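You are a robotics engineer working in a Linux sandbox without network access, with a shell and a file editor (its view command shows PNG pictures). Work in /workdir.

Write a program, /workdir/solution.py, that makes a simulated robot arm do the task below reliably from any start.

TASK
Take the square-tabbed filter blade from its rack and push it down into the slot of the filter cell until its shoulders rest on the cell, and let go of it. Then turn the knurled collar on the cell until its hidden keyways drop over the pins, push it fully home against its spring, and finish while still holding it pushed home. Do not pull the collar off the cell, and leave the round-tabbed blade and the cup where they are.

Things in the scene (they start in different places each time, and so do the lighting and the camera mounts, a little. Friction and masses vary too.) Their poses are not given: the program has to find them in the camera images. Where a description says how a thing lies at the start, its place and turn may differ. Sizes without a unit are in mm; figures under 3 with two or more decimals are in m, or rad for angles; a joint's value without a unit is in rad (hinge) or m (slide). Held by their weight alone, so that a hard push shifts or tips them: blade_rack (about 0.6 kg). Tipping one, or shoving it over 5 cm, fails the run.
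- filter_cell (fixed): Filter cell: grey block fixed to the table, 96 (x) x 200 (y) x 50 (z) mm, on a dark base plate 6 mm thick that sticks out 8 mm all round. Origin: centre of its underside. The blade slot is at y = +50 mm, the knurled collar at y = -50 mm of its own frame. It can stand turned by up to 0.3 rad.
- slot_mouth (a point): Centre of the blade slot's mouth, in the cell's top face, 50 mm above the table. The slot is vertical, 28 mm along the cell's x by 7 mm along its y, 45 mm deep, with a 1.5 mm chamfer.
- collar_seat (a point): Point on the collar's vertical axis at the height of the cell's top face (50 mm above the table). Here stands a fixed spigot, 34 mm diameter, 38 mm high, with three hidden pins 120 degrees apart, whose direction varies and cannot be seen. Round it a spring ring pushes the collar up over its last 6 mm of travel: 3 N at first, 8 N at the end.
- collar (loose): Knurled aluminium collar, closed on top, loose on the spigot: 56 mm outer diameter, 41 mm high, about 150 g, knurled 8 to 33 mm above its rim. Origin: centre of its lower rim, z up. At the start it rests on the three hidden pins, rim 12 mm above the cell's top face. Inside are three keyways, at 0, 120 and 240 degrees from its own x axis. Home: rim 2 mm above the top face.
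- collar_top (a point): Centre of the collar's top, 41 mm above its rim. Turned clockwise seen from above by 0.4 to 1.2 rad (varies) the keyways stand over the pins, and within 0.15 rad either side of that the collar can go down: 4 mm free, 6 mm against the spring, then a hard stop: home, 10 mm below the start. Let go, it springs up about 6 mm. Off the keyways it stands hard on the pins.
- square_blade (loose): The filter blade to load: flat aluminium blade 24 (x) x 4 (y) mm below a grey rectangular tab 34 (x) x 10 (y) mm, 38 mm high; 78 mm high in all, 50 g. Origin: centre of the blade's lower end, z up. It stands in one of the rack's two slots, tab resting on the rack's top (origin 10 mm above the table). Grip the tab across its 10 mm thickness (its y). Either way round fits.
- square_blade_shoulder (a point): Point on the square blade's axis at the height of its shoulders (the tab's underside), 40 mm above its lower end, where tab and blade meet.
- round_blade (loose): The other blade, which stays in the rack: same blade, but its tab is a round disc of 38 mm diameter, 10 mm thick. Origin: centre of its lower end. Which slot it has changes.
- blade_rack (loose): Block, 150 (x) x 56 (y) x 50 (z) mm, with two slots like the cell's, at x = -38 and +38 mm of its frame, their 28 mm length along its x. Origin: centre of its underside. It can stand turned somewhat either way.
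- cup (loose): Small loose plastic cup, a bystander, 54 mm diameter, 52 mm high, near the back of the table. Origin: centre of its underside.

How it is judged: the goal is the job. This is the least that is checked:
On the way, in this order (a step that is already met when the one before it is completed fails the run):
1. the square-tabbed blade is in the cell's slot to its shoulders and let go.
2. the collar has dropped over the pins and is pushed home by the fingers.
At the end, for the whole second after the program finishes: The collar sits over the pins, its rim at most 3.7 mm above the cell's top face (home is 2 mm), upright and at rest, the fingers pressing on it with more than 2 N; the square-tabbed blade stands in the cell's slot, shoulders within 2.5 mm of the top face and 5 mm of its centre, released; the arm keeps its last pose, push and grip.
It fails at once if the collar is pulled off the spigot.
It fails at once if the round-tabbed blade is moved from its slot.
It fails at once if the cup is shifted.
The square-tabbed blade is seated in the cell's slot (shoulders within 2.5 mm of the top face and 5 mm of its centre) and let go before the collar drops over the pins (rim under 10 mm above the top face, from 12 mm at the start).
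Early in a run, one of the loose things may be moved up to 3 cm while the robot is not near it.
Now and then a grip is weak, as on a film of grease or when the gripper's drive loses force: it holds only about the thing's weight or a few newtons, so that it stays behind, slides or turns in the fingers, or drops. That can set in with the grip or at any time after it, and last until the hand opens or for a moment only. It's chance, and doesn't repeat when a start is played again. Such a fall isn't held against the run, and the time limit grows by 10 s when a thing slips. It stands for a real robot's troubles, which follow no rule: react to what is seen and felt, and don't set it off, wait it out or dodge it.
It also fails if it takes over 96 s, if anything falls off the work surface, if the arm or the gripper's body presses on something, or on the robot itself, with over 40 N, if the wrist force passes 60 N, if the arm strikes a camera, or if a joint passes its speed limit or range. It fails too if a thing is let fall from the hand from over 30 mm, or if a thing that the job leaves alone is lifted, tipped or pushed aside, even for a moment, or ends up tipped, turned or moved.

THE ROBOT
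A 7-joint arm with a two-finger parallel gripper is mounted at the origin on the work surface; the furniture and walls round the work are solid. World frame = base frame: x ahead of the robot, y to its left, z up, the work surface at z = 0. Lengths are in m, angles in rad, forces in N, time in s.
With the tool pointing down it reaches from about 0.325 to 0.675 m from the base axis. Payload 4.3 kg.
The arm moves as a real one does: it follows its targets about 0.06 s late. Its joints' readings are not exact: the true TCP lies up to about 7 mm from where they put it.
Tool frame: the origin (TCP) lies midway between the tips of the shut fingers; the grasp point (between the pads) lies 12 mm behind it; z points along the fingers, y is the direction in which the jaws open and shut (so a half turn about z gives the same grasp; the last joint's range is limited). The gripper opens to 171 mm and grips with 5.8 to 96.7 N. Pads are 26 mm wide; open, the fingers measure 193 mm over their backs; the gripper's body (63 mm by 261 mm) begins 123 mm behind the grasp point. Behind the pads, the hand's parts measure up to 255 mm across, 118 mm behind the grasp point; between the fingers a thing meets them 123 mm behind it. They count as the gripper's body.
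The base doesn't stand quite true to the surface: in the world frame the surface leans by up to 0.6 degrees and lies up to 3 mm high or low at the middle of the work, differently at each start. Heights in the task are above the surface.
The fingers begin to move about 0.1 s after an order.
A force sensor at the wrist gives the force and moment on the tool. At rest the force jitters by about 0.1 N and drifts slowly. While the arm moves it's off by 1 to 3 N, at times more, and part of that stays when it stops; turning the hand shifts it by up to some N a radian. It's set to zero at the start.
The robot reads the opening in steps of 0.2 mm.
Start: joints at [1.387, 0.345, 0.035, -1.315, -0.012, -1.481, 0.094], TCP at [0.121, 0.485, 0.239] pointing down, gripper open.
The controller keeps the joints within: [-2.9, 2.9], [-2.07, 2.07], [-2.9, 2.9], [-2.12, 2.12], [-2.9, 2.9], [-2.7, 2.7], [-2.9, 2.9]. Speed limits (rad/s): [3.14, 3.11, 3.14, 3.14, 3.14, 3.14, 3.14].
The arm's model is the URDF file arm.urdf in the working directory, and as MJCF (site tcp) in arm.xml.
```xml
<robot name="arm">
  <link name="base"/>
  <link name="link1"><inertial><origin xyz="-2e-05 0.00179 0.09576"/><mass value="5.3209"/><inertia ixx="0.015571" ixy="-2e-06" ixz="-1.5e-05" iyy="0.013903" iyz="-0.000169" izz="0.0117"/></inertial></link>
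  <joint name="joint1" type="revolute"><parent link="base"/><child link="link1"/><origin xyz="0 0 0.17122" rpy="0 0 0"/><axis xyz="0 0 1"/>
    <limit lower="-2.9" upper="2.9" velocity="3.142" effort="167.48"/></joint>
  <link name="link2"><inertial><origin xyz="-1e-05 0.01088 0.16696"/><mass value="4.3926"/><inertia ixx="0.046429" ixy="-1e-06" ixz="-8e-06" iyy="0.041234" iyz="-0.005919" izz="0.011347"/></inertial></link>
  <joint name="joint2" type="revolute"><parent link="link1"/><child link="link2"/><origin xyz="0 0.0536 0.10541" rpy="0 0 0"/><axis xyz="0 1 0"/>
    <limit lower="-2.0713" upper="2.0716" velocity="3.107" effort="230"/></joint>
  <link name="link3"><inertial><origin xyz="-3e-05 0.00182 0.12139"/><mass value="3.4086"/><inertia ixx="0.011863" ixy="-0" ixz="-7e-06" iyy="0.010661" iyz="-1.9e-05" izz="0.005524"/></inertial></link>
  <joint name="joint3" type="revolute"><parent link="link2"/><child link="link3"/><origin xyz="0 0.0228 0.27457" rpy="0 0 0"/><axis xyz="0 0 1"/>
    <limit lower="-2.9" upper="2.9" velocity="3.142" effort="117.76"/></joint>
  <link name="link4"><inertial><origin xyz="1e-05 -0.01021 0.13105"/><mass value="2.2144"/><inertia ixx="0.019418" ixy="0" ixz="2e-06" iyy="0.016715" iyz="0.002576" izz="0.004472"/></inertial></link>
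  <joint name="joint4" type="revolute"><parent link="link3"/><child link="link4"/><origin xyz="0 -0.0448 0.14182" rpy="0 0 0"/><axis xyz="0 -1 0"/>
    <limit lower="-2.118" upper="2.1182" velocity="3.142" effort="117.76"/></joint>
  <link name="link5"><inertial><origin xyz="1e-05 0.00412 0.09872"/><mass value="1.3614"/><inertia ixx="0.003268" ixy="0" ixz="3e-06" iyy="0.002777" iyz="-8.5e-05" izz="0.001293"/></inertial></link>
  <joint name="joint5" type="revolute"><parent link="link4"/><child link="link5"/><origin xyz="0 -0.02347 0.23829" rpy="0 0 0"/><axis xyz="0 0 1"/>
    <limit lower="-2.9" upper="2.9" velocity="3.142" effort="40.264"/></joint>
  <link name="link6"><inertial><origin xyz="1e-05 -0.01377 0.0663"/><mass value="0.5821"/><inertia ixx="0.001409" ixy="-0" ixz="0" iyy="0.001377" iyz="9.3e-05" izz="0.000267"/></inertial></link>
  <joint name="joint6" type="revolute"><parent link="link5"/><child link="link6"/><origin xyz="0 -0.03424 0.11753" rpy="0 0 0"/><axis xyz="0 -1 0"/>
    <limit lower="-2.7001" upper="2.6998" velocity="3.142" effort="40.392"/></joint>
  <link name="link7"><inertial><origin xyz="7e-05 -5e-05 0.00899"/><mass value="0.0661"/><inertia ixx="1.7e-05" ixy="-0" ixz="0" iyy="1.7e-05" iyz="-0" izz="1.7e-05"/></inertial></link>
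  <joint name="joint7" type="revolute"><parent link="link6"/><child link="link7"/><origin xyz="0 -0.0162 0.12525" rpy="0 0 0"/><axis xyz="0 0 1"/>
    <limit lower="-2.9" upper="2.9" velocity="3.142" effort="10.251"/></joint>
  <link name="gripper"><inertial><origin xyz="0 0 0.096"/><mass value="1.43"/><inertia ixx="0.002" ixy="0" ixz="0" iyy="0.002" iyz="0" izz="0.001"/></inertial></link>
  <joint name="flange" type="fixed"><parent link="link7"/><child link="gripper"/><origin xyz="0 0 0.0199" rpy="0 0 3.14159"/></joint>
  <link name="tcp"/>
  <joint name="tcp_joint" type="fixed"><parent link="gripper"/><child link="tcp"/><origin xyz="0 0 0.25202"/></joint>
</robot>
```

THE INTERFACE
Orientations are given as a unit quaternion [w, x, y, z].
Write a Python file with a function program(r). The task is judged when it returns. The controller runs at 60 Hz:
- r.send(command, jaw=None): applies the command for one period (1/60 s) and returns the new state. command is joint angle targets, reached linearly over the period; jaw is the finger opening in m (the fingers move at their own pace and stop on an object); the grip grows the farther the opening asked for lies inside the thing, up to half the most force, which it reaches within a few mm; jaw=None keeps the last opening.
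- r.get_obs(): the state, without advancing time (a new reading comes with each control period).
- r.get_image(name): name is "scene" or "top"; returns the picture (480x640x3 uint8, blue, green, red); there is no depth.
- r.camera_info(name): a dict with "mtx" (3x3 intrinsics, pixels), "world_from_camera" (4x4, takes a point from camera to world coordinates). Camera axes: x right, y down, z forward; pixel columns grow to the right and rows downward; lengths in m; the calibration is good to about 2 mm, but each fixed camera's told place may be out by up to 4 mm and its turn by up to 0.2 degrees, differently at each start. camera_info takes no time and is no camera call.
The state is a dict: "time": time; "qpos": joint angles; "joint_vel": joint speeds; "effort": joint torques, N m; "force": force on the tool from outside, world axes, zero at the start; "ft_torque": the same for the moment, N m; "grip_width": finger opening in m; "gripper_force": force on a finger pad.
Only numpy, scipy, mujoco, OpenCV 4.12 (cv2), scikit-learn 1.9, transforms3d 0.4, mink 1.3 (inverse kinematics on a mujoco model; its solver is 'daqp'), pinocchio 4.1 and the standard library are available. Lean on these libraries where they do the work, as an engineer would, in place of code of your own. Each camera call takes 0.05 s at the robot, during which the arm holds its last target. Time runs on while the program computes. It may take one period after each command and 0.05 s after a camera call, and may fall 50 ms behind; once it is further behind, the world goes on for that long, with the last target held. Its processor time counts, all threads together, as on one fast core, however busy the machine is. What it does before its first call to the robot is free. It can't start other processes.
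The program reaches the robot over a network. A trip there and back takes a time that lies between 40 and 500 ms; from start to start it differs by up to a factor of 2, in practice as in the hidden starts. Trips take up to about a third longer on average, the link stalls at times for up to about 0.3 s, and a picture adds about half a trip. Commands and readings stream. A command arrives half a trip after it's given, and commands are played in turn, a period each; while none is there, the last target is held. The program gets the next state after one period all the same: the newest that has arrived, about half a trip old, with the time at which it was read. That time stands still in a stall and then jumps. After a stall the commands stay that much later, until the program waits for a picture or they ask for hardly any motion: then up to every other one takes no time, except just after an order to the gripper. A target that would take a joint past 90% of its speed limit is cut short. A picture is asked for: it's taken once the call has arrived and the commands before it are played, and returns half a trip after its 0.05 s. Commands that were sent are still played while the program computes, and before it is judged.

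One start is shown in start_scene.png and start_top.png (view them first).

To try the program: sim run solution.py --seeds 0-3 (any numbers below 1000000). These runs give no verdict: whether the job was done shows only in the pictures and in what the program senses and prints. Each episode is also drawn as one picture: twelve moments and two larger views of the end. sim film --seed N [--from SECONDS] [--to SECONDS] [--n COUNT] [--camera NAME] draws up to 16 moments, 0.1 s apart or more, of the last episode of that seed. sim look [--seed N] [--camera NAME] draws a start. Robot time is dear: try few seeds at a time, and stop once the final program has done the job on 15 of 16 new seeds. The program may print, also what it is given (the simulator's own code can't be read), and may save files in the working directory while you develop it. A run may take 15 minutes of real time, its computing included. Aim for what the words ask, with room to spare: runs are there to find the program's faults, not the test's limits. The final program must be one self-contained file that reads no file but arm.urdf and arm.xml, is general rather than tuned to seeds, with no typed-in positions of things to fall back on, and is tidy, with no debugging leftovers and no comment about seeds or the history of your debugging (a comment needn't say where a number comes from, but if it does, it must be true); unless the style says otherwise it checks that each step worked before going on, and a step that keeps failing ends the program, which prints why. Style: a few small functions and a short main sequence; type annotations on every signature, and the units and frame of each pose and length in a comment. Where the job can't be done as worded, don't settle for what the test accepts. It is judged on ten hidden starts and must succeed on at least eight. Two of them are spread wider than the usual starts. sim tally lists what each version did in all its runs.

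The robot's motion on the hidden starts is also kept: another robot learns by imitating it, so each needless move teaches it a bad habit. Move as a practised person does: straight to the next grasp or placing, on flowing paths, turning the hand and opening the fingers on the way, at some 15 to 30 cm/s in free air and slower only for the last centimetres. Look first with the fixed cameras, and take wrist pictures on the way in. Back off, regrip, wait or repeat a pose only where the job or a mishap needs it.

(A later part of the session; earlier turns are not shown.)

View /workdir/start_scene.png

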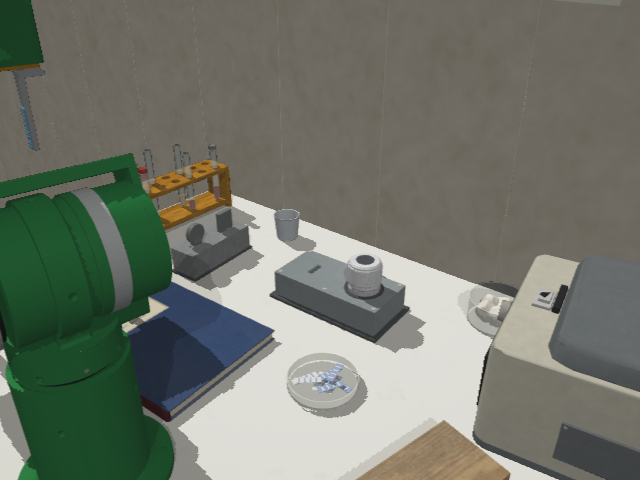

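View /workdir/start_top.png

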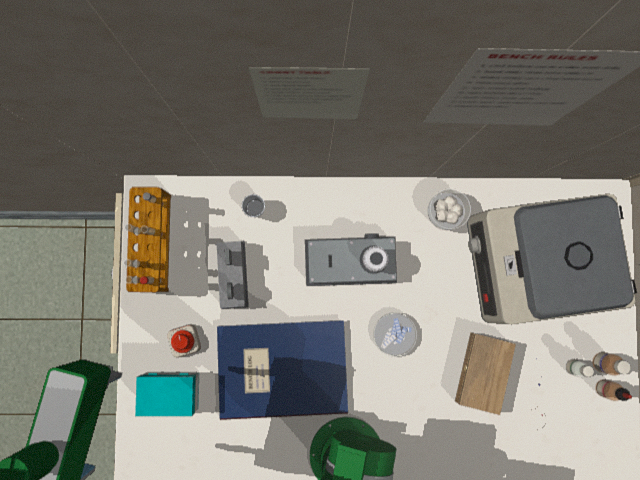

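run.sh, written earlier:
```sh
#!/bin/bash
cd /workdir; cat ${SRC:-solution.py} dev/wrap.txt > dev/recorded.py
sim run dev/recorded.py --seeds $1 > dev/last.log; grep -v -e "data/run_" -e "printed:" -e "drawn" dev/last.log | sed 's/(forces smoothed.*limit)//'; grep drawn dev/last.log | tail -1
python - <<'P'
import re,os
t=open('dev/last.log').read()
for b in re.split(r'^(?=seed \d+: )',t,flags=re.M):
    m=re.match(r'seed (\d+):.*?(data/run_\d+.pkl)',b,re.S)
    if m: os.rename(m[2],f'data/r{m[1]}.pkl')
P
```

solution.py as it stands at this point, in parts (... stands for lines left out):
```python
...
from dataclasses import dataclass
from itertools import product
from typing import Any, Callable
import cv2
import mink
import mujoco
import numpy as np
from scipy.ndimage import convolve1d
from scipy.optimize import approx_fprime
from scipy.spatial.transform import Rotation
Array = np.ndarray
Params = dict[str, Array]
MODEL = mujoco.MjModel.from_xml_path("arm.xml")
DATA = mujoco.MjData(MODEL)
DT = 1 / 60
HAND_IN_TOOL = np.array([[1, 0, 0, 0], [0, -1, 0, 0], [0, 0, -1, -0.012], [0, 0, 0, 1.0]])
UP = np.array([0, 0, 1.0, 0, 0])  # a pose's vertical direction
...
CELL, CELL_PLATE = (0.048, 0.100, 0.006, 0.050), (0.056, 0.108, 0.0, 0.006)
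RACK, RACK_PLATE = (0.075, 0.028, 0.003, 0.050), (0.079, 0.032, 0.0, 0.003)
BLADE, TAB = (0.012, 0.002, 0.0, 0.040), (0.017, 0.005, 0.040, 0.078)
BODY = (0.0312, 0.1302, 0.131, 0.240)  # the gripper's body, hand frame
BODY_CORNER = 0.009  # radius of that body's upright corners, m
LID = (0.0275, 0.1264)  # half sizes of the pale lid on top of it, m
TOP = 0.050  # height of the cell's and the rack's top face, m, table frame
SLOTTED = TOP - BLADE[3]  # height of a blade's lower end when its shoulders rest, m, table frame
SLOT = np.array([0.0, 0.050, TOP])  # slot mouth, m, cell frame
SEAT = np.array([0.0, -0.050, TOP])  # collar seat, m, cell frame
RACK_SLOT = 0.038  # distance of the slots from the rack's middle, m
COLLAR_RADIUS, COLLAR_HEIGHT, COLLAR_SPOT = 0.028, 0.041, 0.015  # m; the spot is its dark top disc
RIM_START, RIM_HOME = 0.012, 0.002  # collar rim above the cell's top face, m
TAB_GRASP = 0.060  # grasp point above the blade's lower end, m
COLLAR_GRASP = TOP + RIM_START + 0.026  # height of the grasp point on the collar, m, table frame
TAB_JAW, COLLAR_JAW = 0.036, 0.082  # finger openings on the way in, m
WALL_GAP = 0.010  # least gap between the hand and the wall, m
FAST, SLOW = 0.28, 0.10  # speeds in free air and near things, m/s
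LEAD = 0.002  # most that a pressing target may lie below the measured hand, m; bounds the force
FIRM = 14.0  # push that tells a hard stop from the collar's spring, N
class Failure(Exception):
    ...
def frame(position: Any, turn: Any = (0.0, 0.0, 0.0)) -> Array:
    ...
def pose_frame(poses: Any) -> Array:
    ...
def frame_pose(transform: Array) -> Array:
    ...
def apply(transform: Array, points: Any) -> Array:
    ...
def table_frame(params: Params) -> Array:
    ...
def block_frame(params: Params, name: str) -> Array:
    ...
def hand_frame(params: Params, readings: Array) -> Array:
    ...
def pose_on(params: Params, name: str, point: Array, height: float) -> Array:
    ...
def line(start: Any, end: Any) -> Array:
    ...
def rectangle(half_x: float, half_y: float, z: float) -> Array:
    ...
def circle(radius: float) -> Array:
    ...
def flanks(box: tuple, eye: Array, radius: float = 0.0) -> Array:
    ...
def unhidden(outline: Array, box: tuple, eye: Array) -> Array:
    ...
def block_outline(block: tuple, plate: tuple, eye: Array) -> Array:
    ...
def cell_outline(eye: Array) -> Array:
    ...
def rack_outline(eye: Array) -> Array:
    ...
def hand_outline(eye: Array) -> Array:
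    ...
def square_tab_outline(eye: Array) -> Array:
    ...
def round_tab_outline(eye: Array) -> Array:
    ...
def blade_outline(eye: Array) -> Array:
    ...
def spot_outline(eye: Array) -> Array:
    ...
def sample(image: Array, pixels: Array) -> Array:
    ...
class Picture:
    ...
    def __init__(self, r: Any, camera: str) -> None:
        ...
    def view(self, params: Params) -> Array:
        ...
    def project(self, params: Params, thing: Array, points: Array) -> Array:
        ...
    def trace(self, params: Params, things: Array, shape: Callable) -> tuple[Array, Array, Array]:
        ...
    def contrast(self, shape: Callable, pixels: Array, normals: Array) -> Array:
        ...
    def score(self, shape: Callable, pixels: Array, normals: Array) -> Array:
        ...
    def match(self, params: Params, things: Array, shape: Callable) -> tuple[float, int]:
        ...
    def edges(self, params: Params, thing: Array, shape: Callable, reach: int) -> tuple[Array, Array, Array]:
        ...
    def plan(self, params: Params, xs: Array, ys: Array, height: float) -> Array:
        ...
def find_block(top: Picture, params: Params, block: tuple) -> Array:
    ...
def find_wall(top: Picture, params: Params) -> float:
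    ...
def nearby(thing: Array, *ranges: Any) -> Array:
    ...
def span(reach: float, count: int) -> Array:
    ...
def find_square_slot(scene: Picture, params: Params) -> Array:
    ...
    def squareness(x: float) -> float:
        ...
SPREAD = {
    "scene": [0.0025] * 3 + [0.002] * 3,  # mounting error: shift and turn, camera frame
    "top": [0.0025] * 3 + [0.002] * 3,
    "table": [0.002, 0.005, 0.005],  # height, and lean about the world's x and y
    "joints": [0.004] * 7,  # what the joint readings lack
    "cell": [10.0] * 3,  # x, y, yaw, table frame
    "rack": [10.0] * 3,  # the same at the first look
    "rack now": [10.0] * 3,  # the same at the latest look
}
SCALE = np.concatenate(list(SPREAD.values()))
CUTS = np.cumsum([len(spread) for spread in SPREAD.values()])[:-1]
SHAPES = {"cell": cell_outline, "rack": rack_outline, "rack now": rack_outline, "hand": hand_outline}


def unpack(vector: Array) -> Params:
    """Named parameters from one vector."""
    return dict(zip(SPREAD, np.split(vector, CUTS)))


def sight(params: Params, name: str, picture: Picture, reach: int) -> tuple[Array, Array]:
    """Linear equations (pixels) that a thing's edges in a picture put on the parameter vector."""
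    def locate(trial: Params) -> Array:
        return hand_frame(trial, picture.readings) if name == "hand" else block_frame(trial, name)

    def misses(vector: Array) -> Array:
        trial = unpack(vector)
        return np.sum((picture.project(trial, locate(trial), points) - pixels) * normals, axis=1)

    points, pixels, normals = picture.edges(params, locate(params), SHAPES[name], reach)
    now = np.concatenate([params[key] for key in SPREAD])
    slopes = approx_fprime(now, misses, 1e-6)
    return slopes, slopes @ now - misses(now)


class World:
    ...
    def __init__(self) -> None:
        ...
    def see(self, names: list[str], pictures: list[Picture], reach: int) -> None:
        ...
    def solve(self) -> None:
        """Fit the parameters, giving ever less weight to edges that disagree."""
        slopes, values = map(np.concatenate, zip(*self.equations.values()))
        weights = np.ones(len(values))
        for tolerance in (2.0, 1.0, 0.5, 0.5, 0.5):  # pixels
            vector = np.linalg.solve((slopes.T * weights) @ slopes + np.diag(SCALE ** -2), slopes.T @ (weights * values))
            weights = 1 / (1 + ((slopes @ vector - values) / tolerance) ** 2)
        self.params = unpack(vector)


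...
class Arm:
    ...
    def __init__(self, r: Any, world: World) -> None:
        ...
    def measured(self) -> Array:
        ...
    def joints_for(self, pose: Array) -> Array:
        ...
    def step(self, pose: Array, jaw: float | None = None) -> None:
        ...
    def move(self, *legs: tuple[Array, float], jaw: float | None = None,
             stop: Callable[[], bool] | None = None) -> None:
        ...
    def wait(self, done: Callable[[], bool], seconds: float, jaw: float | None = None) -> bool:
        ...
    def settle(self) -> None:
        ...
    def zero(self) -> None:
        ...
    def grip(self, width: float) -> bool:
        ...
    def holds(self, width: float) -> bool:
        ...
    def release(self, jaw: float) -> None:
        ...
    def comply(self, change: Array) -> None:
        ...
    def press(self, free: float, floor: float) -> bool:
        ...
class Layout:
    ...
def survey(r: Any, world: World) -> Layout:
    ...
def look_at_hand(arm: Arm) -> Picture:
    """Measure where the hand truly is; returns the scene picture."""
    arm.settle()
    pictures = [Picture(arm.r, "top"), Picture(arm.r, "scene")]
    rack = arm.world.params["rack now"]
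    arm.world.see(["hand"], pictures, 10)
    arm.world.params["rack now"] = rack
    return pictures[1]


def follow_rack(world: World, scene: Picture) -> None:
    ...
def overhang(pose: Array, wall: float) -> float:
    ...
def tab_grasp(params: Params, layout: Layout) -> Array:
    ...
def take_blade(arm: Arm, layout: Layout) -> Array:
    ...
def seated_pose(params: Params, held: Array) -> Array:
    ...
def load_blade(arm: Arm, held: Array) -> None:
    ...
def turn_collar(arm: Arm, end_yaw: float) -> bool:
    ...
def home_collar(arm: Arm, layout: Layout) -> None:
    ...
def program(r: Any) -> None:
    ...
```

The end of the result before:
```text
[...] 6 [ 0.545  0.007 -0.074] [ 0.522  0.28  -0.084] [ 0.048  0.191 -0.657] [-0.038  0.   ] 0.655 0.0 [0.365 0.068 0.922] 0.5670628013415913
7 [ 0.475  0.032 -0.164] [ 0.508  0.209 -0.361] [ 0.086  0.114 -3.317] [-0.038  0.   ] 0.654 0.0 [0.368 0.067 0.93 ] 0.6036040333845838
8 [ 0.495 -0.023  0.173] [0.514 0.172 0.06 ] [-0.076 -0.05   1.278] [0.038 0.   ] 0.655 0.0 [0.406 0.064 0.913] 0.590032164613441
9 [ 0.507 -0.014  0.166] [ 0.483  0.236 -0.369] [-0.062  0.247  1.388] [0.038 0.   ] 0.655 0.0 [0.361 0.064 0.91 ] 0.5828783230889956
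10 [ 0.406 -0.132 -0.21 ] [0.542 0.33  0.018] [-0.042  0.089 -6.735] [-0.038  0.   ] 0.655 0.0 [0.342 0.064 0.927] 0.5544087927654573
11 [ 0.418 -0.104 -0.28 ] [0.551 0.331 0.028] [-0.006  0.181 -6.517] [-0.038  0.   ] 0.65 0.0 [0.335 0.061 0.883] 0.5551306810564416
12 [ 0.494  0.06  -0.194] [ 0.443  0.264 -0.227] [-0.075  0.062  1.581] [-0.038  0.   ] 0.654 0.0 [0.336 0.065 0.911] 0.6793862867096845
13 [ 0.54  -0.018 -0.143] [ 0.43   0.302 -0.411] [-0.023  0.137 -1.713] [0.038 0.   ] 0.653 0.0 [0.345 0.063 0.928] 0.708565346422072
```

```bash
cd /workdir; python - <<'E'
s=open('solution.py').read()
s=s.replace('''    rack = arm.world.params["rack now"]
    arm.world.see(["hand"], pictures, 10)
    arm.world.params["rack now"] = rack
''','''    arm.world.see(["hand"], pictures, 10)
''')
s=s.replace('''        weights = np.ones(len(values))
''','''        weights = np.ones(len(values))
        prior = np.where(SCALE > 1, pack(self.params), 0) / SCALE ** 2  # blocks stay put until seen
''')
s=s.replace('''            vector = np.linalg.solve((slopes.T * weights) @ slopes + np.diag(SCALE ** -2), slopes.T @ (weights * values))
''','''            weighted = slopes.T * weights
            vector = np.linalg.solve(weighted @ slopes + np.diag(SCALE ** -2), weighted @ values + prior)
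''')
s=s.replace('''    now = np.concatenate([params[key] for key in SPREAD])
''','''    now = pack(params)
''')
s=s.replace('''def unpack(''','''def pack(params: Params) -> Array:
    """One vector from the named parameters."""
    return np.concatenate([params[name] for name in SPREAD])


def unpack(''')
open('solution.py','w').write(s)
E
dev/run.sh 0-2
cat > dev/tr.py <<'E'
import sys,pickle; sys.path.insert(0,'.')
from solution import *
np.set_printoptions(precision=1,suppress=True,linewidth=220,floatmode='fixed')
shots,log=pickle.load(open(f'data/r{sys.argv[1]}.pkl','rb'))
t0,t1,n=(float(a) for a in sys.argv[2:5])
print([(s['cam'],round(s['obs']['time'],2)) for s in shots])
for i,(p,j,o,par,f) in enumerate(log):
    if t0<=o['time']<=t1 and i%n==0:
        m=frame_pose(hand_frame(par,o['qpos'])); print(f"{o['time']:.2f}",p[:3]*1e3,f'{p[3]:.2f}',(m-p)[:3]*1e3,f'{m[3]:.2f}','F',f,f"Mz {o['ft_torque'][2]:.2f} w {o['grip_width']*1e3:.1f} g {o['gripper_force']:.1f}")
E
python dev/tr.py 0 4 40 6
```

```text
seed 0: ran (22.77 s, 0.41 s of it while the program computed)
  peaks : {'wrist_N': 27.18, 'joint_speed': 0.53}
    seat [ 0.33 -0.28 -1.44 -0.55  0.75]
    press True -0.0006053826497498666
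    turn True 0.48781985999862015
    press True -0.010523865051186646
seed 1: ran (21.5 s, 0.29 s of it while the program computed)
  peaks : {'wrist_N': 24.95, 'joint_speed': 0.36}
    seat [ 0.35 -0.52 -0.29 -1.04  0.95]
    press True -0.0005644504595333916
    turn True 0.8254147754668983
    press True -0.01046227166089228
seed 2: ran (22.83 s, 0.29 s of it while the program computed)
  peaks : {'wrist_N': 22.53, 'joint_speed': 0.52}
    seat [ 0.63 -0.   -0.32  0.31  1.7 ]
    press True -0.000620516415943767
    turn True 0.8290132082564692
    press True -0.010533601561013378
3 run
seed 2 drawn, picture: /workdir/pics/film_19_2.png
[('top', 0.27), ('scene', 0.77), ('top', 4.06), ('scene', 4.51), ('top', 8.97), ('scene', 9.42), ('scene', 16.86), ('scene', 21.34)]
4.73 [489.9 291.1 119.9] -0.39 [ 2.2 -4.0 -1.1] -0.39 F [ 5.0 -8.5  0.1] Mz -0.09 w 36.0 g 0.0
4.83 [489.4 291.4 118.5] -0.39 [ 2.6 -4.1  0.4] -0.39 F [ 5.0 -8.5 -0.0] Mz -0.10 w 36.0 g 0.0
4.94 [488.1 292.3 113.4] -0.39 [ 3.8 -4.7  5.4] -0.39 F [ 5.0 -8.6 -0.0] Mz -0.10 w 36.0 g 0.0
5.03 [486.8 293.0 105.1] -0.39 [ 4.5 -4.5 13.8] -0.39 F [ 5.2 -8.8 -0.1] Mz -0.10 w 36.0 g 0.0
5.13 [486.5 293.2  95.6] -0.39 [ 3.8 -3.9 22.7] -0.39 F [ 4.9 -8.6  0.2] Mz -0.09 w 36.0 g 0.0
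5.24 [486.5 293.2  86.0] -0.39 [ 2.7 -2.4 28.5] -0.39 F [ 5.2 -9.0  0.6] Mz -0.09 w 36.0 g 0.0
5.33 [486.5 293.2  77.2] -0.39 [ 1.1 -0.8 30.1] -0.39 F [ 5.1 -8.6  0.3] Mz -0.08 w 36.0 g 0.0
5.44 [486.5 293.2  71.7] -0.39 [ 0.0 -0.2 24.7] -0.39 F [ 4.7 -8.3  0.0] Mz -0.09 w 36.0 g 0.0
5.53 [486.5 293.2  70.1] -0.39 [-0.3 -0.2 17.6] -0.39 F [ 4.6 -8.9  0.2] Mz -0.09 w 36.0 g 0.0
5.61 [486.5 293.2  70.0] -0.39 [-0.2  0.0 10.8] -0.39 F [ 4.8 -8.6  0.5] Mz -0.09 w 36.0 g 0.0
5.72 [486.5 293.2  70.0] -0.39 [-0.6 -0.0  2.1] -0.39 F [ 5.0 -8.7 -0.3] Mz -0.10 w 36.0 g 0.0
5.83 [486.5 293.2  70.0] -0.39 [-0.6  0.1 -0.7] -0.39 F [ 5.1 -8.4 -0.6] Mz -0.08 w 36.0 g 0.0
5.94 [486.5 293.2  70.0] -0.39 [-0.5  0.2 -0.7] -0.39 F [ 5.1 -8.3  0.0] Mz -0.08 w 36.0 g 0.0
6.04 [486.5 293.2  70.0] -0.39 [-0.5  0.2 -0.7] -0.39 F [ 5.0 -8.3 -0.0] Mz -0.09 w 29.4 g 0.0
6.14 [486.5 293.2  70.0] -0.39 [-0.5  0.2 -0.7] -0.39 F [ 5.0 -8.5  0.0] Mz -0.08 w 16.5 g 0.0
6.24 [486.5 293.2  70.0] -0.39 [-0.4  0.1 -0.7] -0.39 F [ 5.0 -8.5 -0.6] Mz -0.09 w 9.7 g 48.3
6.34 [486.5 293.2  70.9] -0.39 [-0.4  0.0 -1.6] -0.39 F [ 4.9 -8.6 -0.6] Mz -0.09 w 9.7 g 48.3
6.42 [486.5 293.2  76.5] -0.39 [-0.3 -0.0 -7.2] -0.39 F [ 5.0 -8.6 -0.6] Mz -0.09 w 9.7 g 48.3
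6.53 [486.5 293.2  88.7] -0.39 [ -0.3  -0.0 -19.4] -0.39 F [ 5.1 -8.4 -0.6] Mz -0.08 w 9.7 g 48.3
6.63 [486.5 293.2 104.2] -0.39 [ -0.3  -0.0 -34.9] -0.39 F [ 5.1 -8.3 -0.5] Mz -0.10 w 9.7 g 48.3
6.73 [486.5 293.2 119.9] -0.39 [ -1.3  -0.7 -49.5] -0.39 F [ 5.5 -8.3 -1.5] Mz -0.07 w 9.7 g 48.3
6.82 [486.5 293.2 135.7] -0.39 [ -2.1  -1.5 -57.2] -0.39 F [ 4.5 -8.9 -2.4] Mz -0.09 w 9.7 g 48.3
6.94 [486.3 290.9 150.1] -0.39 [ -0.4   1.6 -50.8] -0.39 F [ 4.7 -8.3 -0.5] Mz -0.09 w 9.7 g 48.3
7.02 [485.5 279.1 158.9] -0.38 [  0.8  13.4 -47.1] -0.39 F [ 5.1 -8.4 -0.3] Mz -0.10 w 9.7 g 48.3
7.13 [484.0 256.4 161.1] -0.37 [  2.5  36.1 -30.7] -0.39 F [ 4.9 -8.2 -0.3] Mz -0.08 w 9.7 g 48.3
7.22 [482.1 229.2 160.7] -0.36 [  4.2  62.9 -16.5] -0.39 F [ 5.1 -8.1  0.0] Mz -0.08 w 9.7 g 48.3
7.33 [480.3 201.7 160.1] -0.34 [ 5.7 84.3 -3.3] -0.38 F [ 4.5 -6.7 -0.7] Mz -0.09 w 9.7 g 48.3
7.43 [478.4 174.3 159.5] -0.33 [ 6.0 91.0  2.6] -0.37 F [ 5.1 -6.2  0.9] Mz -0.09 w 9.7 g 48.3
7.52 [476.6 146.9 158.9] -0.31 [ 5.7 95.1  3.2] -0.36 F [ 4.8 -7.5 -0.2] Mz -0.08 w 9.7 g 48.3
7.63 [474.9 121.8 157.6] -0.30 [ 5.4 87.3  4.1] -0.34 F [ 4.9 -8.0 -1.0] Mz -0.10 w 9.7 g 48.3
7.74 [473.8 106.0 153.1] -0.29 [ 4.7 73.1  8.1] -0.32 F [ 4.6 -7.7 -0.8] Mz -0.06 w 9.7 g 48.3
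7.81 [473.5 101.3 144.8] -0.29 [ 3.8 59.5 16.1] -0.31 F [ 5.2 -7.5 -0.6] Mz -0.09 w 9.7 g 48.3
7.93 [473.5 101.1 135.2] -0.29 [ 1.8 26.5 24.8] -0.30 F [ 5.0 -7.5  0.0] Mz -0.10 w 9.7 g 48.3
8.04 [473.5 101.1 127.0] -0.29 [ 0.9  6.0 29.5] -0.29 F [ 4.8 -9.6 -0.1] Mz -0.09 w 9.7 g 48.3
8.13 [473.5 101.1 122.9] -0.29 [ 1.1  0.3 27.5] -0.29 F [ 5.2 -9.2 -0.2] Mz -0.10 w 9.7 g 48.3
8.21 [473.5 101.1 122.0] -0.29 [ 1.3  0.5 22.1] -0.29 F [ 4.9 -8.0  0.4] Mz -0.07 w 9.7 g 48.3
8.32 [473.5 101.1 122.0] -0.29 [0.7 0.7 9.8] -0.29 F [ 5.3 -7.8 -0.7] Mz -0.10 w 9.7 g 48.3
8.43 [473.5 101.1 122.0] -0.29 [-0.0  0.6  2.4] -0.29 F [ 5.0 -8.1 -1.0] Mz -0.09 w 9.7 g 48.3
8.54 [473.5 101.1 122.0] -0.29 [-0.1  0.6  0.1] -0.29 F [ 5.1 -7.7 -1.0] Mz -0.07 w 9.7 g 48.3
9.53 [473.5 101.1 122.0] -0.29 [-0.4 -0.7 -0.7] -0.29 F [-0.1 -0.2  0.1] Mz -0.08 w 9.7 g 48.3
9.64 [473.5 101.0 120.9] -0.29 [-0.4 -0.6  0.4] -0.29 F [-0.1 -0.1  0.4] Mz -0.08 w 9.7 g 48.3
9.75 [473.6 100.8 117.4] -0.29 [-0.5 -0.8  4.0] -0.29 F [-0.1 -0.2  0.2] Mz -0.09 w 9.7 g 48.3
9.85 [473.7 100.5 113.5] -0.29 [-0.6 -0.5  7.8] -0.29 F [-0.2 -0.3  0.3] Mz -0.09 w 9.7 g 48.3
9.95 [473.8 100.4 112.1] -0.29 [-0.5 -0.4  9.2] -0.29 F [-0.5 -0.3  0.4] Mz -0.08 w 9.7 g 48.3
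10.03 [473.8 100.4 111.7] -0.29 [ 0.3 -0.2  7.6] -0.29 F [-0.4 -0.1  0.7] Mz -0.09 w 9.7 g 48.3
10.12 [473.8 100.4 110.6] -0.29 [ 0.0 -0.1  4.5] -0.29 F [ 0.3 -0.1  0.1] Mz -0.08 w 9.7 g 48.3
10.25 [473.8 100.4 110.2] -0.29 [-0.4 -0.6  1.4] -0.29 F [-0.2  0.1 -0.3] Mz -0.09 w 9.7 g 48.3
10.34 [473.8 100.4 109.7] -0.29 [-0.0 -0.6  1.7] -0.29 F [-0.3 -0.3  0.2] Mz -0.08 w 9.7 g 48.3
10.45 [473.8 100.4 109.4] -0.29 [ 0.1 -0.5  1.3] -0.29 F [-0.1 -0.3  0.3] Mz -0.08 w 9.7 g 48.3
10.54 [473.8 100.4 108.7] -0.29 [-0.0 -0.5  1.5] -0.29 F [-0.1 -0.0  0.2] Mz -0.10 w 9.7 g 48.3
10.65 [473.8 100.4 108.2] -0.29 [ 0.0 -0.5  1.6] -0.29 F [-0.1 -0.1  0.5] Mz -0.08 w 9.7 g 48.3
10.73 [473.8 100.4 107.9] -0.29 [ 0.0 -0.5  1.7] -0.29 F [-0.1 -0.1  0.5] Mz -0.07 w 9.7 g 48.3
10.84 [473.8 100.4 107.4] -0.29 [ 0.0 -0.5  1.4] -0.29 F [-0.2 -0.3  0.4] Mz -0.08 w 9.7 g 48.3
10.94 [473.8 100.4 106.9] -0.29 [-0.0 -0.5  1.5] -0.29 F [-0.1 -0.1  0.3] Mz -0.08 w 9.7 g 48.3
11.05 [473.8 100.4 106.4] -0.29 [-0.0 -0.5  1.5] -0.29 F [-0.1 -0.2  0.2] Mz -0.08 w 9.7 g 48.3
11.14 [473.8 100.4 106.0] -0.29 [ 0.0 -0.5  1.6] -0.29 F [-0.2 -0.2  0.2] Mz -0.09 w 9.7 g 48.3
11.24 [473.8 100.4 105.5] -0.29 [-0.0 -0.0  1.5] -0.29 F [-0.2 -0.1  0.2] Mz -0.08 w 9.7 g 48.3
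11.33 [473.8 100.4 103.8] -0.29 [-0.1  0.1  2.7] -0.29 F [-0.4 -0.3  0.1] Mz -0.09 w 9.7 g 48.3
11.45 [473.8 100.4  98.4] -0.29 [-0.1  0.2  7.5] -0.29 F [-0.3 -0.1  0.1] Mz -0.08 w 9.7 g 48.3
11.53 [473.8 100.4  92.4] -0.29 [-0.1  0.2 13.2] -0.29 F [-0.3 -0.1  0.1] Mz -0.08 w 9.7 g 48.3
11.63 [473.8 100.4  86.4] -0.29 [ 0.0  0.2 18.5] -0.29 F [-0.4 -0.2  0.5] Mz -0.09 w 9.7 g 48.3
11.74 [473.8 100.4  80.4] -0.29 [ 0.3  0.4 20.3] -0.29 F [-0.1 -0.3  1.2] Mz -0.08 w 9.7 g 48.3
11.84 [473.8 100.4  74.8] -0.29 [-0.2  0.3 19.4] -0.29 F [-0.2 -0.3  0.5] Mz -0.07 w 9.7 g 48.3
11.95 [473.8 100.4  72.3] -0.29 [-0.4  0.3 15.0] -0.29 F [ 0.2 -0.4  0.3] Mz -0.09 w 9.7 g 48.3
12.03 [473.8 100.4  71.4] -0.29 [-0.3  0.1 10.9] -0.29 F [-0.1 -0.4  0.0] Mz -0.10 w 9.7 g 48.3
12.15 [473.8 100.4  71.1] -0.29 [-0.1 -0.1  4.4] -0.29 F [-0.0 -0.3  0.0] Mz -0.08 w 9.7 g 48.3
12.22 [473.8 100.4  71.0] -0.29 [-0.4 -0.2  1.6] -0.29 F [-0.0 -0.2 -0.1] Mz -0.09 w 9.7 g 48.3
12.33 [473.8 100.4  70.1] -0.29 [-0.2 -0.2  1.1] -0.29 F [-0.3  0.1 -0.1] Mz -0.09 w 9.7 g 48.3
12.44 [473.8 100.4  69.4] -0.29 [ 0.1 -0.2  1.7] -0.29 F [-0.3  0.1  0.2] Mz -0.08 w 9.7 g 48.3
12.53 [473.8 100.4  69.2] -0.29 [ 0.1 -0.2  1.9] -0.29 F [-0.2  0.0  0.3] Mz -0.09 w 9.7 g 48.3
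12.63 [473.8 100.4  69.0] -0.29 [ 0.3 -0.2  1.6] -0.29 F [-0.1  0.0  0.6] Mz -0.08 w 9.7 g 48.3
12.73 [473.8 100.4  68.3] -0.29 [ 0.1 -0.3  1.3] -0.29 F [-0.2 -0.1  0.1] Mz -0.09 w 9.7 g 48.3
12.82 [473.8 100.4  67.7] -0.29 [ 0.0 -0.3  1.5] -0.29 F [-0.0  0.2  0.3] Mz -0.09 w 9.7 g 48.3
12.95 [473.8 100.4  67.3] -0.29 [ 0.1 -0.3  1.7] -0.29 F [-0.2  0.0  0.4] Mz -0.08 w 9.7 g 48.3
13.04 [473.8 100.4  67.0] -0.29 [ 0.2 -0.3  1.6] -0.29 F [-0.3 -0.3  2.8] Mz -0.09 w 9.7 g 48.3
13.11 [473.8 100.4  66.7] -0.29 [ 0.1 -0.3  1.9] -0.29 F [-2.1  0.5 10.8] Mz -0.07 w 9.7 g 48.3
13.24 [473.8 100.4  66.6] -0.29 [ 0.3 -0.3  1.9] -0.29 F [-3.1 -0.2 12.5] Mz -0.08 w 9.7 g 48.3
13.34 [473.8 100.4  66.6] -0.29 [ 0.3 -0.2  1.9] -0.29 F [-4.3  0.2 17.0] Mz -0.07 w 9.7 g 48.3
13.43 [473.8 100.4  66.6] -0.29 [ 0.3 -0.3  1.9] -0.29 F [-5.5  0.4 20.8] Mz -0.08 w 9.7 g 48.3
13.55 [473.8 100.4  67.1] -0.29 [ 0.3 -0.3  1.4] -0.29 F [-5.7  0.4 21.8] Mz -0.07 w 9.7 g 48.3
13.63 [473.8 100.4  71.6] -0.29 [ 0.5 -0.2 -3.3] -0.29 F [-3.3 -0.0 14.1] Mz -0.09 w 10.8 g 0.0
13.73 [473.8 100.4  82.7] -0.29 [  0.3  -0.3 -15.8] -0.29 F [-0.4 -0.2  1.2] Mz -0.10 w 21.4 g 0.0
13.85 [473.8 100.4  97.7] -0.29 [  0.1  -0.3 -31.1] -0.29 F [-0.2 -0.1  0.7] Mz -0.10 w 37.2 g 0.0
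13.95 [473.7 100.3 113.2] -0.29 [ -1.9  -0.9 -46.0] -0.29 F [ 0.3 -0.0 -0.1] Mz -0.09 w 51.0 g 0.0
14.05 [473.2  98.6 126.9] -0.27 [ -2.7   0.3 -50.2] -0.29 F [-0.9 -0.1 -0.5] Mz -0.08 w 64.7 g 0.0
14.13 [471.1  91.6 134.9] -0.20 [  0.6   7.5 -45.1] -0.29 F [-0.2  0.1  0.4] Mz -0.08 w 76.2 g 0.0
14.23 [467.4  79.3 137.3] -0.08 [  5.1  19.8 -31.0] -0.29 F [-0.2 -0.1  0.7] Mz -0.09 w 81.3 g 0.0
14.35 [463.3  65.3 137.8] 0.05 [  9.3  33.2 -14.6] -0.27 F [-0.0  0.2  1.3] Mz -0.10 w 82.0 g 0.0
14.45 [459.1  51.3 138.3] 0.19 [12.2 42.0 -6.1] -0.20 F [0.4 1.0 1.5] Mz -0.07 w 82.0 g 0.0
14.54 [454.9  37.3 138.8] 0.33 [16.0 46.0 -2.1] -0.09 F [0.8 2.0 2.1] Mz -0.06 w 82.0 g 0.0
14.62 [450.7  23.4 139.2] 0.47 [15.4 47.4 -1.9] 0.02 F [0.1 1.7 0.8] Mz -0.07 w 82.0 g 0.0
14.75 [447.2  11.8 138.0] 0.58 [11.9 40.5 -0.3] 0.19 F [-0.4  2.3  0.7] Mz -0.05 w 82.0 g 0.0
14.85 [445.4   5.8 132.6] 0.64 [ 9.7 32.3  5.7] 0.33 F [-0.5  3.7  0.8] Mz -0.04 w 82.0 g 0.0
14.95 [445.1   4.6 123.7] 0.65 [ 5.9 19.6 15.0] 0.46 F [-0.9  3.8  0.2] Mz -0.03 w 82.0 g 0.0
15.04 [445.1   4.6 114.0] 0.65 [ 2.8  8.8 24.4] 0.56 F [-1.7  4.2  0.8] Mz -0.00 w 82.0 g 0.0
15.12 [445.1   4.6 104.3] 0.65 [ 1.3  2.3 31.3] 0.62 F [-1.7  5.1  1.5] Mz -0.00 w 82.0 g 0.0
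15.24 [445.1   4.6  95.3] 0.65 [ 1.3 -0.5 33.5] 0.65 F [-1.8  5.1  1.4] Mz -0.03 w 82.0 g 0.0
15.34 [445.1   4.6  89.8] 0.65 [ 1.3  0.3 29.0] 0.65 F [-1.8  5.8  0.9] Mz -0.03 w 82.0 g 0.0
15.43 [445.1   4.6  88.1] 0.65 [ 0.6  0.5 20.5] 0.65 F [-1.5  5.5  1.0] Mz -0.01 w 82.0 g 0.0
15.52 [445.1   4.6  88.0] 0.65 [ 0.3  0.6 11.8] 0.65 F [-1.9  5.4  0.6] Mz -0.01 w 82.0 g 0.0
15.64 [445.1   4.6  88.0] 0.65 [-0.3  0.6  2.2] 0.65 F [-1.3  5.7  0.2] Mz -0.02 w 82.0 g 0.0
15.74 [445.1   4.6  88.0] 0.65 [-0.3  0.4 -0.4] 0.65 F [-1.3  5.8  0.2] Mz -0.03 w 82.0 g 0.0
15.82 [445.1   4.6  88.0] 0.65 [-0.1  0.3 -0.4] 0.65 F [-0.2 -0.2  0.1] Mz -0.02 w 82.0 g 0.0
15.94 [445.1   4.6  88.0] 0.65 [-0.1  0.3 -0.4] 0.65 F [-0.4  0.0  0.0] Mz -0.03 w 82.0 g 0.0
16.03 [445.1   4.6  88.0] 0.65 [-0.1  0.3 -0.4] 0.65 F [-0.4  0.0  0.2] Mz -0.03 w 82.0 g 0.0
16.13 [445.1   4.6  88.0] 0.65 [-0.1  0.3 -0.4] 0.65 F [-0.4 -0.1  0.1] Mz -0.02 w 82.0 g 0.0
16.25 [445.1   4.6  88.0] 0.65 [-0.1  0.3 -0.4] 0.65 F [-0.3 -0.0  0.1] Mz -0.01 w 73.4 g 0.0
16.34 [445.1   4.6  88.0] 0.65 [-0.1  0.4 -0.5] 0.65 F [-0.5 -0.0  0.1] Mz -0.03 w 61.4 g 0.0
16.93 [445.1   4.6  87.0] 0.65 [-0.1  0.4  0.5] 0.65 F [-0.2 -0.1 -0.1] Mz -0.02 w 55.5 g 48.3
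17.02 [445.1   4.6  86.0] 0.65 [-0.1  0.4  1.5] 0.65 F [-0.3 -0.0 -0.0] Mz -0.03 w 55.5 g 48.3
17.12 [445.1   4.6  85.7] 0.65 [-0.1  0.4  1.8] 0.65 F [-0.4  0.1  0.1] Mz -0.02 w 55.5 g 48.3
17.23 [445.1   4.6  85.6] 0.65 [0.2 0.4 1.8] 0.65 F [-1.7 -0.0  5.8] Mz -0.02 w 55.5 g 48.4
17.30 [445.1   4.6  85.5] 0.65 [0.3 0.4 1.9] 0.65 F [-3.7  0.0 15.1] Mz -0.04 w 55.5 g 48.4
17.41 [445.1   4.6  85.5] 0.62 [0.5 0.4 1.9] 0.65 F [-4.6 -0.5 18.7] Mz -0.01 w 55.5 g 48.4
17.51 [445.1   4.6  85.5] 0.57 [0.6 0.4 1.9] 0.65 F [-4.9 -0.4 20.1] Mz -0.03 w 55.5 g 48.4
17.62 [445.0   4.6  85.5] 0.51 [0.7 0.4 1.8] 0.65 F [-5.0 -0.3 21.1] Mz 0.05 w 55.5 g 48.4
17.73 [445.0   4.6  85.5] 0.46 [0.9 0.4 1.8] 0.62 F [-4.7 -1.2 20.6] Mz 0.08 w 55.5 g 48.4
17.82 [445.0   4.6  85.5] 0.42 [0.9 0.4 1.8] 0.58 F [-4.4 -1.5 20.0] Mz 0.07 w 55.5 g 48.3
17.93 [445.0   4.6  85.5] 0.37 [0.9 0.4 1.8] 0.51 F [-3.8 -1.4 18.0] Mz 0.06 w 55.5 g 48.3
18.02 [445.0   4.6  85.5] 0.31 [0.9 0.4 1.7] 0.46 F [-3.3 -1.5 17.7] Mz 0.03 w 55.5 g 48.3
18.11 [445.0   4.6  85.5] 0.26 [0.9 0.4 1.7] 0.43 F [-2.7 -1.8 16.6] Mz 0.04 w 55.5 g 48.3
18.22 [445.0   4.6  85.5] 0.22 [0.9 0.4 1.5] 0.38 F [-2.1 -2.3 13.3] Mz 0.03 w 55.5 g 48.3
18.30 [445.0   4.6  85.5] 0.17 [0.9 0.4 1.4] 0.33 F [-0.6 -2.9  8.2] Mz -0.00 w 55.5 g 48.3
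18.41 [445.0   4.6  85.0] 0.16 [0.7 0.5 1.5] 0.27 F [ 0.6 -2.5  2.1] Mz -0.05 w 55.5 g 48.3
18.52 [445.0   4.6  84.6] 0.16 [0.5 0.4 1.8] 0.23 F [ 0.8 -2.5 -1.3] Mz -0.05 w 55.5 g 48.3
18.62 [445.0   4.6  84.5] 0.16 [0.5 0.5 1.9] 0.18 F [ 0.7 -2.6 -1.1] Mz -0.04 w 55.5 g 48.3
18.69 [445.0   4.6  84.4] 0.16 [0.5 0.4 2.0] 0.17 F [ 0.8 -2.9 -1.5] Mz -0.06 w 55.5 g 48.3
18.79 [445.0   4.6  84.3] 0.16 [0.7 0.5 1.8] 0.16 F [ 0.9 -2.8 -1.5] Mz -0.06 w 55.5 g 48.3
18.92 [445.0   4.6  84.1] 0.16 [0.6 0.5 1.7] 0.16 F [ 1.1 -3.0 -1.5] Mz -0.05 w 55.5 g 48.3
19.02 [445.0   4.6  83.7] 0.16 [0.4 0.5 1.5] 0.16 F [ 1.0 -3.3 -1.6] Mz -0.06 w 55.5 g 48.3
19.12 [445.0   4.6  83.3] 0.16 [0.2 0.1 1.5] 0.16 F [ 1.2 -3.3 -1.5] Mz -0.04 w 55.5 g 48.3
19.22 [445.0   4.6  82.8] 0.16 [ 0.1 -0.0  1.5] 0.16 F [ 1.2 -3.1 -1.4] Mz -0.05 w 55.5 g 48.3
19.32 [445.0   4.6  82.4] 0.16 [ 0.0 -0.0  1.5] 0.16 F [ 0.9 -2.9 -1.5] Mz -0.04 w 55.5 g 48.3
19.43 [445.0   4.6  81.9] 0.16 [ 0.0 -0.0  1.5] 0.16 F [ 0.9 -2.9 -1.2] Mz -0.05 w 55.5 g 48.3
19.52 [445.0   4.6  81.5] 0.16 [ 0.1 -0.0  1.6] 0.16 F [ 0.6 -3.1  1.3] Mz -0.07 w 55.5 g 48.3
19.58 [445.0   4.6  81.1] 0.16 [0.1 0.0 1.7] 0.16 F [ 0.6 -3.2  1.8] Mz -0.05 w 55.5 g 48.3
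19.72 [445.0   4.6  80.7] 0.16 [ 0.1 -0.0  1.5] 0.16 F [ 0.5 -2.9  2.2] Mz -0.04 w 55.5 g 48.3
19.81 [445.0   4.6  80.1] 0.16 [0.1 0.0 1.5] 0.16 F [ 0.6 -3.2  2.8] Mz -0.06 w 55.5 g 48.3
19.92 [445.0   4.6  79.7] 0.16 [0.1 0.0 1.5] 0.16 F [ 0.5 -3.4  3.0] Mz -0.05 w 55.5 g 48.3
20.02 [445.0   4.6  79.3] 0.16 [ 0.1 -0.0  1.5] 0.16 F [ 0.5 -3.6  3.4] Mz -0.05 w 55.5 g 48.3
20.11 [445.0   4.6  78.8] 0.16 [0.1 0.0 1.5] 0.16 F [ 0.5 -3.6  3.8] Mz -0.05 w 55.5 g 48.3
20.22 [445.0   4.6  78.3] 0.16 [0.1 0.0 1.5] 0.16 F [ 0.7 -3.9  4.3] Mz -0.05 w 55.5 g 48.3
20.32 [445.0   4.6  77.8] 0.16 [0.1 0.1 1.6] 0.16 F [ 0.5 -4.0  4.6] Mz -0.05 w 55.5 g 48.3
20.43 [445.0   4.5  77.4] 0.16 [0.1 0.0 1.5] 0.16 F [ 0.4 -4.1  5.0] Mz -0.05 w 55.5 g 48.3
20.50 [445.0   4.5  76.9] 0.16 [0.1 0.1 1.6] 0.16 F [ 0.7 -4.3  5.1] Mz -0.04 w 55.5 g 48.3
20.62 [445.0   4.5  76.5] 0.16 [0.0 0.1 1.5] 0.16 F [ 0.7 -4.4  5.6] Mz -0.04 w 55.5 g 48.3
20.73 [445.0   4.5  76.0] 0.16 [0.1 0.1 1.5] 0.16 F [ 0.7 -4.3  5.8] Mz -0.05 w 55.5 g 48.3
20.80 [445.0   4.5  75.7] 0.16 [0.1 0.1 1.8] 0.16 F [-0.5 -3.8 11.6] Mz -0.07 w 55.5 g 48.3
```

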